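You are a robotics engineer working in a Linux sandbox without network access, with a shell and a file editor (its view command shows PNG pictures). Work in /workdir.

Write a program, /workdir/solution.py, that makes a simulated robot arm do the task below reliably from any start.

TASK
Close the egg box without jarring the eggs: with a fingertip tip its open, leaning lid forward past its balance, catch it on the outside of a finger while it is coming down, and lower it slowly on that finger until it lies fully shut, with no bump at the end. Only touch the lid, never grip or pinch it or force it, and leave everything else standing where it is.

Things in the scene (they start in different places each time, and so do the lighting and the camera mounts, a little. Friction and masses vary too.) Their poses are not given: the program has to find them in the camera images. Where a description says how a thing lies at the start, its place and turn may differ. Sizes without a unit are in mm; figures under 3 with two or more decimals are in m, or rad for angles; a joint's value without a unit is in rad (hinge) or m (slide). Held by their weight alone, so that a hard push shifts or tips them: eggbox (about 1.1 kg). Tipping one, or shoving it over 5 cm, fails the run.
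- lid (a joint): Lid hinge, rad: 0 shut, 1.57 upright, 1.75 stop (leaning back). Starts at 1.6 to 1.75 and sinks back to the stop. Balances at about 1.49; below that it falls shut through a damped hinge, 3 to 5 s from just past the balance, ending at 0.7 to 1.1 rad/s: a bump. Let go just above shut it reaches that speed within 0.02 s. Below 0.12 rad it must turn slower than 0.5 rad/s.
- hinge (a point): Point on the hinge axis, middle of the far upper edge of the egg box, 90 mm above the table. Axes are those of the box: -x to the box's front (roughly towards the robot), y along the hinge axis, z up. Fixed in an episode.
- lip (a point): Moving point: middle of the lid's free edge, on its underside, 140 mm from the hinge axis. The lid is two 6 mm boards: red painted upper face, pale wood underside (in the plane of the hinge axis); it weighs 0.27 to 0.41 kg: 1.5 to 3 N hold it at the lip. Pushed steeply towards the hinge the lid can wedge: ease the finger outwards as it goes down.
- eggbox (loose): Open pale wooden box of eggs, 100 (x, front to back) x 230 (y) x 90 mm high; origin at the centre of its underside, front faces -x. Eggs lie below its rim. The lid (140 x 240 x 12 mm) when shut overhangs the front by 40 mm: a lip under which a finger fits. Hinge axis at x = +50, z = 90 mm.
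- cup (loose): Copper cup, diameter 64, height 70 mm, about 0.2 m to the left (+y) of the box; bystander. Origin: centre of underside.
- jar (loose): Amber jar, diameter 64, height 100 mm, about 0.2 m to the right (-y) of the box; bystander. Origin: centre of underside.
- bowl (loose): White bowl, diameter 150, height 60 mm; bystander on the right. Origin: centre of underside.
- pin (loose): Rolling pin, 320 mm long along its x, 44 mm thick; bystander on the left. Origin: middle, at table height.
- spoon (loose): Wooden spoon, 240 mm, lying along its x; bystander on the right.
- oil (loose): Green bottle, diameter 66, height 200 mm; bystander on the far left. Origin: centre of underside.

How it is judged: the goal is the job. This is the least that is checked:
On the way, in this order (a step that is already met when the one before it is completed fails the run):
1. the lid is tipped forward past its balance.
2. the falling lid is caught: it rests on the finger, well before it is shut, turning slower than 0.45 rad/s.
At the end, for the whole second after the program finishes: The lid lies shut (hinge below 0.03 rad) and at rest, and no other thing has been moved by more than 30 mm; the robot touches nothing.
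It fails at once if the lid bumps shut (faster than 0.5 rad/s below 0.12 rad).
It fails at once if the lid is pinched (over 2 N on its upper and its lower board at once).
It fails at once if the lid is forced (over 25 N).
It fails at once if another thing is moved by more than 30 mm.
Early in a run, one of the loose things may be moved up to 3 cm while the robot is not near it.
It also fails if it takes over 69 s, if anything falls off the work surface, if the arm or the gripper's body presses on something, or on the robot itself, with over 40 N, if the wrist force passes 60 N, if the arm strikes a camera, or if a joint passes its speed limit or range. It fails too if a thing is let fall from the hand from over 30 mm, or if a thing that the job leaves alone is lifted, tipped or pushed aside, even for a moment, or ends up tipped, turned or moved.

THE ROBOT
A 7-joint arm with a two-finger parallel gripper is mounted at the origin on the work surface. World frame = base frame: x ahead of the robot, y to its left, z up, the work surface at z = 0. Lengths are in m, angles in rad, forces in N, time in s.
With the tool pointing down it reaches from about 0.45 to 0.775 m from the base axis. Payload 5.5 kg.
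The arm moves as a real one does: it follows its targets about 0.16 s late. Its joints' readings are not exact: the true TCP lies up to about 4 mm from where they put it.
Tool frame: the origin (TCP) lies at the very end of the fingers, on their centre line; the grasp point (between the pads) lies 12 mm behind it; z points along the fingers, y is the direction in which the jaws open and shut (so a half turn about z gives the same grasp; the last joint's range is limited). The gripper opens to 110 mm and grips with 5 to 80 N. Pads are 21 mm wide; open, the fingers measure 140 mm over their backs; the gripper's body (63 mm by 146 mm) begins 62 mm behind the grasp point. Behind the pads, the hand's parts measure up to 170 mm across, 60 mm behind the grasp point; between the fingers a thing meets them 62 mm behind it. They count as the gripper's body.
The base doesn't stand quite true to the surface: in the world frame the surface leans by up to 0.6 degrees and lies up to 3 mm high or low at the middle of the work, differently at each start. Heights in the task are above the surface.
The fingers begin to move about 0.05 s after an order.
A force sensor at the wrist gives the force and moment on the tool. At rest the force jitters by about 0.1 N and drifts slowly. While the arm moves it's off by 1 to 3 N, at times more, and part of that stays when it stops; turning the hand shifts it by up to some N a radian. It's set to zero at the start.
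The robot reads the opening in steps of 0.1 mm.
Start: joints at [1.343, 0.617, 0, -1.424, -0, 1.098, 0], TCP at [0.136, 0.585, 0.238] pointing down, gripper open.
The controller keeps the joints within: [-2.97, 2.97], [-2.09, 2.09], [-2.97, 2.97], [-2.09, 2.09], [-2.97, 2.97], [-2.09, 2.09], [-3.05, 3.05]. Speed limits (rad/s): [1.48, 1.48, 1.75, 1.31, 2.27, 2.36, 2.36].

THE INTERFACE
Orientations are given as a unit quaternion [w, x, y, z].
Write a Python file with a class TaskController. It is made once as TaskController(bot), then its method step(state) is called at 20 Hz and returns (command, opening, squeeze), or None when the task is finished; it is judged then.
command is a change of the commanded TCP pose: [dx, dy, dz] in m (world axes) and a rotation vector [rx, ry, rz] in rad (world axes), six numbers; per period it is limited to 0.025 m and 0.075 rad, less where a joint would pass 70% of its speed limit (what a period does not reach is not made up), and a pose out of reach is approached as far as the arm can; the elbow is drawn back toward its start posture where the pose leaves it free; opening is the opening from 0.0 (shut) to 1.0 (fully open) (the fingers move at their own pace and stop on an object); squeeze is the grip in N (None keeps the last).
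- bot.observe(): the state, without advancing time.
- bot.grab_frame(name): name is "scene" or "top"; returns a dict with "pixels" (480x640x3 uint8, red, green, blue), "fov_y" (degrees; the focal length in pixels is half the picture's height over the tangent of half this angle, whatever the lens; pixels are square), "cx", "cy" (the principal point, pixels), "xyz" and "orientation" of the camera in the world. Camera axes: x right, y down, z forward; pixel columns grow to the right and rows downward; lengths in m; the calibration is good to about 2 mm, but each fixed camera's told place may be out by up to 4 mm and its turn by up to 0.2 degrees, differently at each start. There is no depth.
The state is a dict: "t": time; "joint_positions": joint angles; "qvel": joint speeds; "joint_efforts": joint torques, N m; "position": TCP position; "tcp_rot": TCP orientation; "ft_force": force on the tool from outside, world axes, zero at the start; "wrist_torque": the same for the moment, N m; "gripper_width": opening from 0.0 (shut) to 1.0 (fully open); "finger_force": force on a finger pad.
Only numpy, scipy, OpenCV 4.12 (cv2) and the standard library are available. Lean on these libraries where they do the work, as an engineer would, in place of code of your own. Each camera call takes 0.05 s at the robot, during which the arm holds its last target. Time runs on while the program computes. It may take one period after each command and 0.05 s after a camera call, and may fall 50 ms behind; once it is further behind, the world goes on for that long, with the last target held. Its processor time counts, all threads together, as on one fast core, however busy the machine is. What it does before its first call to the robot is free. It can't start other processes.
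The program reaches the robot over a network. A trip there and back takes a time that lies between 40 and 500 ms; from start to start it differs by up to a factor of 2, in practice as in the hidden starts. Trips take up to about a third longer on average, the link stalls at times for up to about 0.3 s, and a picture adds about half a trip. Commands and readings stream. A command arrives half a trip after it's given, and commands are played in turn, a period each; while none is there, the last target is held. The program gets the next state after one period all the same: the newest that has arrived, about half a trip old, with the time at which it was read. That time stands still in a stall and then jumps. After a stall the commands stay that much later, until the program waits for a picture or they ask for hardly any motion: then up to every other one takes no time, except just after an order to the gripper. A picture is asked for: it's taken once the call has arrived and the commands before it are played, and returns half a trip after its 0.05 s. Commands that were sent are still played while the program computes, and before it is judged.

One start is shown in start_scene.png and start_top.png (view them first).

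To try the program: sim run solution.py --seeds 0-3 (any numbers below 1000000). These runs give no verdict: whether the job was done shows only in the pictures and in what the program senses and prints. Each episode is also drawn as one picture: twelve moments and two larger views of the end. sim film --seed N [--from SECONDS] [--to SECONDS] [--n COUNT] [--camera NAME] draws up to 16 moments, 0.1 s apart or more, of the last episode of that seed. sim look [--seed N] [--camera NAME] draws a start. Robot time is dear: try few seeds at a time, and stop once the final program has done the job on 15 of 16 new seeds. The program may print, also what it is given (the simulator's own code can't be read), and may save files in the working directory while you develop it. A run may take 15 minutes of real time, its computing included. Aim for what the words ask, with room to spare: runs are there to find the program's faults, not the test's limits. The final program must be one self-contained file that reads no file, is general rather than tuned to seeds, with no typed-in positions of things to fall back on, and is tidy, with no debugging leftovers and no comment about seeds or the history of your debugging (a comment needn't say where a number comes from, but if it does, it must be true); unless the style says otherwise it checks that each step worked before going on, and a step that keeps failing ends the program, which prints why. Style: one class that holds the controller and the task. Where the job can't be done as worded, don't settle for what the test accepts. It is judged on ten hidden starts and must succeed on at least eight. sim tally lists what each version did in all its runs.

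View /workdir/start_scene.png

View /workdir/start_top.png

```bash
cd /workdir; ls -la; sim --help; sim run --help; sim look --help; sim film --help; python -V; nproc
```

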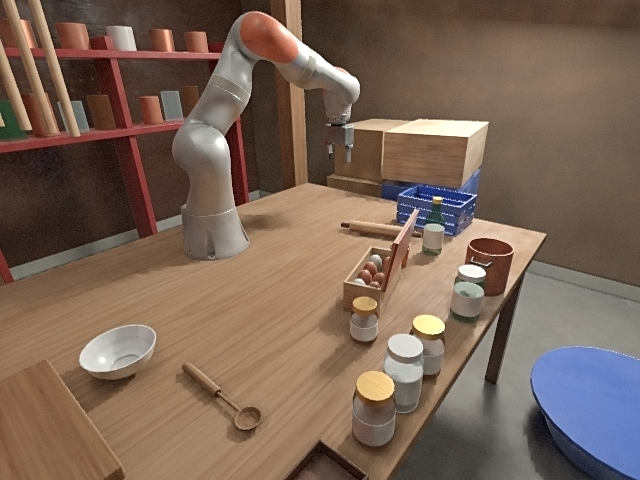

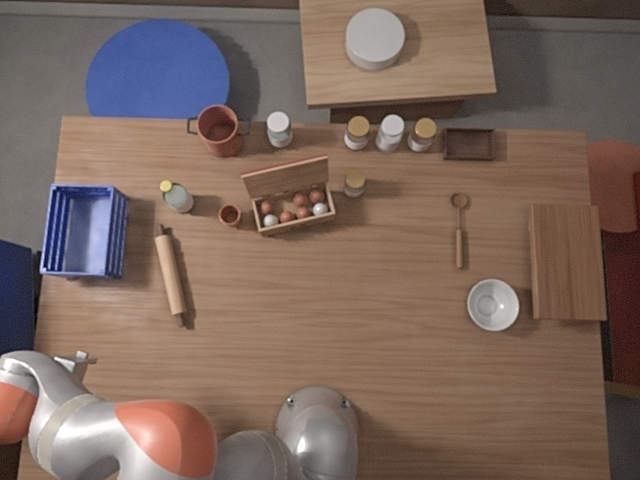

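```text
total 868
drwxr-xr-x  3 agent agent   4096 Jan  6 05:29 .
drwxr-xr-x 23 root  root    4096 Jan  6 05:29 ..
drwxr-xr-x  2 agent agent   4096 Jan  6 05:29 pics
-rw-r--r--  1 agent agent 452915 Jan  1  1970 start_scene.png
-rw-r--r--  1 agent agent 419481 Jan  1  1970 start_top.png
usage: sim [-h] {run,look,film,tally} ...

positional arguments:
  {run,look,film,tally}

options:
  -h, --help            show this help message and exit
usage: sim run [-h] [--seeds SEEDS] [--film] program

positional arguments:
  program

options:
  -h, --help     show this help message and exit
  --seeds SEEDS
  --film
usage: sim look [-h] [--seed SEED] [--camera CAMERA]

options:
  -h, --help       show this help message and exit
  --seed SEED
  --camera CAMERA
usage: sim film [-h] [--seed SEED] [--from START] [--to STOP] [--n N]
                [--camera CAMERA]

options:
  -h, --help       show this help message and exit
  --seed SEED
  --from START
  --to STOP
  --n N
  --camera CAMERA
Python 3.13.15
4
```

```bash
cd /workdir; mkdir -p data; cat > grab.py <<'E'
import numpy as np, pickle, time, os
class TaskController:
    def __init__(s, bot):
        s.bot=bot
        d={'state':bot.observe()}
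        for n in ('top','scene'):
            d[n]=bot.grab_frame(n)
            print(n,{k:v for k,v in d[n].items() if k!='pixels'})
        print(d['state'], bot.observe()['t'])
        i=0
        while os.path.exists(f'data/s{i}.pkl'): i+=1
        pickle.dump(d,open(f'data/s{i}.pkl','wb'))
    def step(s,st): return None
E
sim run grab.py --seeds 0-3; ls data pics; sim look --seed 5; sim tally
```

```text
seed 0: ran (1.72 s)
  peaks (forces smoothed over 0.04 s; joint_speed as a share of its limit): {'wrist_N': 0.03, 'joint_speed': 0.0}
  printed:
    top {'fov_y': 51.83564545242965, 'cx': 321.10287797664336, 'cy': 243.8877900826651, 'xyz': array([ 0.26942116, -0.02082902,  1.48016921]), 'orientation': array([ 0.07062692, -0.70148356,  0.70590897, -0.06800868])}
    scene {'fov_y': 67.45297929998561, 'cx': 320.413129687183, 'cy': 243.3566245668286, 'xyz': array([ 1.0967535 , -0.69809965,  0.6145726 ]), 'orientation': array([-0.48912735,  0.80360387,  0.29107307, -0.1739302 ])}
    {'t': 0.0, 'joint_positions': array([ 1.34299713e+00,  6.17298574e-01,  5.47753040e-06, -1.42439848e+00,
            5.74208151e-08,  1.09829280e+00,  5.42558939e-06]), 'qvel': array([-3.48641086e-03, -1.44816520e-03, -3.14491206e-03, -6.44543813e-05,
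            1.75399303e-03,  5.46169753e-03,  5.30886527e-04]), 'joint_efforts': array([-1.05308264e-01, -6.02677012e+01, -5.81573960e-01,  2.45791011e+01,
           -6.47276654e-01,  2.60352807e-02,  5.98534692e-03]), 'position': array([0.13550399, 0.58452826, 0.23751165]), 'tcp_rot': array([ 6.26404021e-04, -6.22159309e-01,  7.82890255e-01,  4.99863570e-04]), 'ft_force': array([0., 0., 0.]), 'wrist_torque': array([-0.0043903 , -0.00283981, -0.0066037 ]), 'finger_force': 0.0, 'gripper_width': 1.0004615384615385} 0.3583
seed 1: ran (1.67 s)
  peaks (forces smoothed over 0.04 s; joint_speed as a share of its limit): {'wrist_N': 0.02, 'joint_speed': 0.0}
  printed:
    top {'fov_y': 51.83564545242965, 'cx': 321.10287797664336, 'cy': 243.8877900826651, 'xyz': array([ 0.2665683 , -0.00194982,  1.50224338]), 'orientation': array([ 0.06995524, -0.6898753 ,  0.71736308, -0.06759109])}
    scene {'fov_y': 67.45297929998561, 'cx': 320.413129687183, 'cy': 243.3566245668286, 'xyz': array([ 1.10334626, -0.71635067,  0.57489378]), 'orientation': array([-0.50629848,  0.79591588,  0.28031452, -0.17777382])}
    {'t': 0.0, 'joint_positions': array([ 1.34300055e+00,  6.17301739e-01,  6.32902444e-07, -1.42440198e+00,
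            9.42375940e-07,  1.09830186e+00, -1.39763807e-06]), 'qvel': array([-2.98920970e-03,  1.82838914e-05,  3.82338409e-03,  2.77717306e-03,
            2.08257190e-03,  2.70218486e-03,  1.61441614e-03]), 'joint_efforts': array([-4.94225239e-01, -5.99935390e+01, -7.63313111e-01,  2.47106903e+01,
           -6.63725099e-01,  2.40351222e-03,  5.81710771e-03]), 'position': array([0.13550338, 0.58452369, 0.23750849]), 'tcp_rot': array([ 6.20875688e-04, -6.22161621e-01,  7.82888426e-01,  4.94178964e-04]), 'ft_force': array([0., 0., 0.]), 'wrist_torque': array([ 0.0065166 , -0.01490968,  0.00441118]), 'finger_force': 0.0, 'gripper_width': 1.0004615384615385} 0.3083
seed 2: ran (1.82 s)
  peaks (forces smoothed over 0.04 s; joint_speed as a share of its limit): {'wrist_N': 0.02, 'joint_speed': 0.0}
  printed:
    top {'fov_y': 51.83564545242965, 'cx': 321.10287797664336, 'cy': 243.8877900826651, 'xyz': array([0.26116435, 0.00471237, 1.50227582]), 'orientation': array([-0.06515794,  0.70927711, -0.69772288,  0.07657159])}
    scene {'fov_y': 67.45297929998561, 'cx': 320.413129687183, 'cy': 243.3566245668286, 'xyz': array([ 1.1155329 , -0.69429501,  0.5992628 ]), 'orientation': array([-0.48650802,  0.80370044,  0.28814633, -0.1853301 ])}
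    {'t': 0.0, 'joint_positions': array([ 1.34300510e+00,  6.17301867e-01,  2.93525224e-06, -1.42439887e+00,
           -2.72548889e-06,  1.09830497e+00,  7.92207027e-07]), 'qvel': array([ 0.00249848,  0.00126418,  0.00221691, -0.00257114,  0.00173201,
            0.00043631,  0.00078561]), 'joint_efforts': array([-9.28410028e-03, -6.03247596e+01, -5.41943919e-01,  2.45490413e+01,
           -6.40106030e-01,  3.28340761e-02, -9.74494553e-04]), 'position': array([0.13550049, 0.58452493, 0.23750952]), 'tcp_rot': array([ 6.21427356e-04, -6.22163933e-01,  7.82886589e-01,  4.93386165e-04]), 'ft_force': array([0., 0., 0.]), 'wrist_torque': array([ 0.00164118,  0.00856216, -0.00466327]), 'finger_force': 0.0, 'gripper_width': 1.0004615384615385} 0.4583
seed 3: ran (1.65 s)
  peaks (forces smoothed over 0.04 s; joint_speed as a share of its limit): {'wrist_N': 0.03, 'joint_speed': 0.0}
  printed:
    top {'fov_y': 51.83564545242965, 'cx': 321.10287797664336, 'cy': 243.8877900826651, 'xyz': array([ 0.26215976, -0.00610849,  1.49965992]), 'orientation': array([-0.06843301,  0.71193681, -0.69620157,  0.06137   ])}
    scene {'fov_y': 67.45297929998561, 'cx': 320.413129687183, 'cy': 243.3566245668286, 'xyz': array([ 1.10916101, -0.70775651,  0.6061631 ]), 'orientation': array([-0.48709761,  0.80376991,  0.2932885 , -0.17513337])}
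    {'t': 0.0, 'joint_positions': array([ 1.34300182e+00,  6.17301208e-01, -5.47577176e-07, -1.42439924e+00,
            5.62002606e-06,  1.09830012e+00,  1.98508832e-06]), 'qvel': array([ 0.00054305,  0.00236966, -0.00115721, -0.00153666,  0.00010375,
           -0.00206853, -0.00016429]), 'joint_efforts': array([ 5.31186119e-01, -6.02502068e+01, -2.75896446e-01,  2.45758041e+01,
           -6.14392220e-01,  2.97783107e-02,  7.22039863e-03]), 'position': array([0.13550254, 0.58452577, 0.23750979]), 'tcp_rot': array([ 6.21754319e-04, -6.22159584e-01,  7.82890042e-01,  4.97103879e-04]), 'ft_force': array([0., 0., 0.]), 'wrist_torque': array([-0.00433708, -0.00602932, -0.00921988]), 'finger_force': 0.0, 'gripper_width': 1.0004615384615385} 0.3083
4 run
data:
s0.pkl
s1.pkl
s2.pkl
s3.pkl

pics:
picture: /workdir/pics/look_1.png
version 1, grab.py: 4 runs, on seeds 0-3; peak wrist force 0 N, highest fall 0 mm, largest shift of a thing to be left alone 0 mm
The program as it stands hasn't run.
```

```bash
cd /workdir; cat > show.py <<'E'
import pickle,cv2,numpy as np,sys
ims=[]
for i in range(4):
    d=pickle.load(open(f'data/s{i}.pkl','rb'))
    a=d['top']['pixels'][90:290,190:450]; b=d['scene']['pixels'][170:370,270:530]
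    ims.append(np.hstack([cv2.resize(x,None,fx=3,fy=3,interpolation=cv2.INTER_CUBIC) for x in (a,b)]))
cv2.imwrite('v0.png',np.vstack(ims[:2])[...,::-1]);cv2.imwrite('v1.png',np.vstack(ims[2:])[...,::-1])
E
python show.py
```

View /workdir/v0.png

View /workdir/v1.png

View /workdir/pics/look_1.png

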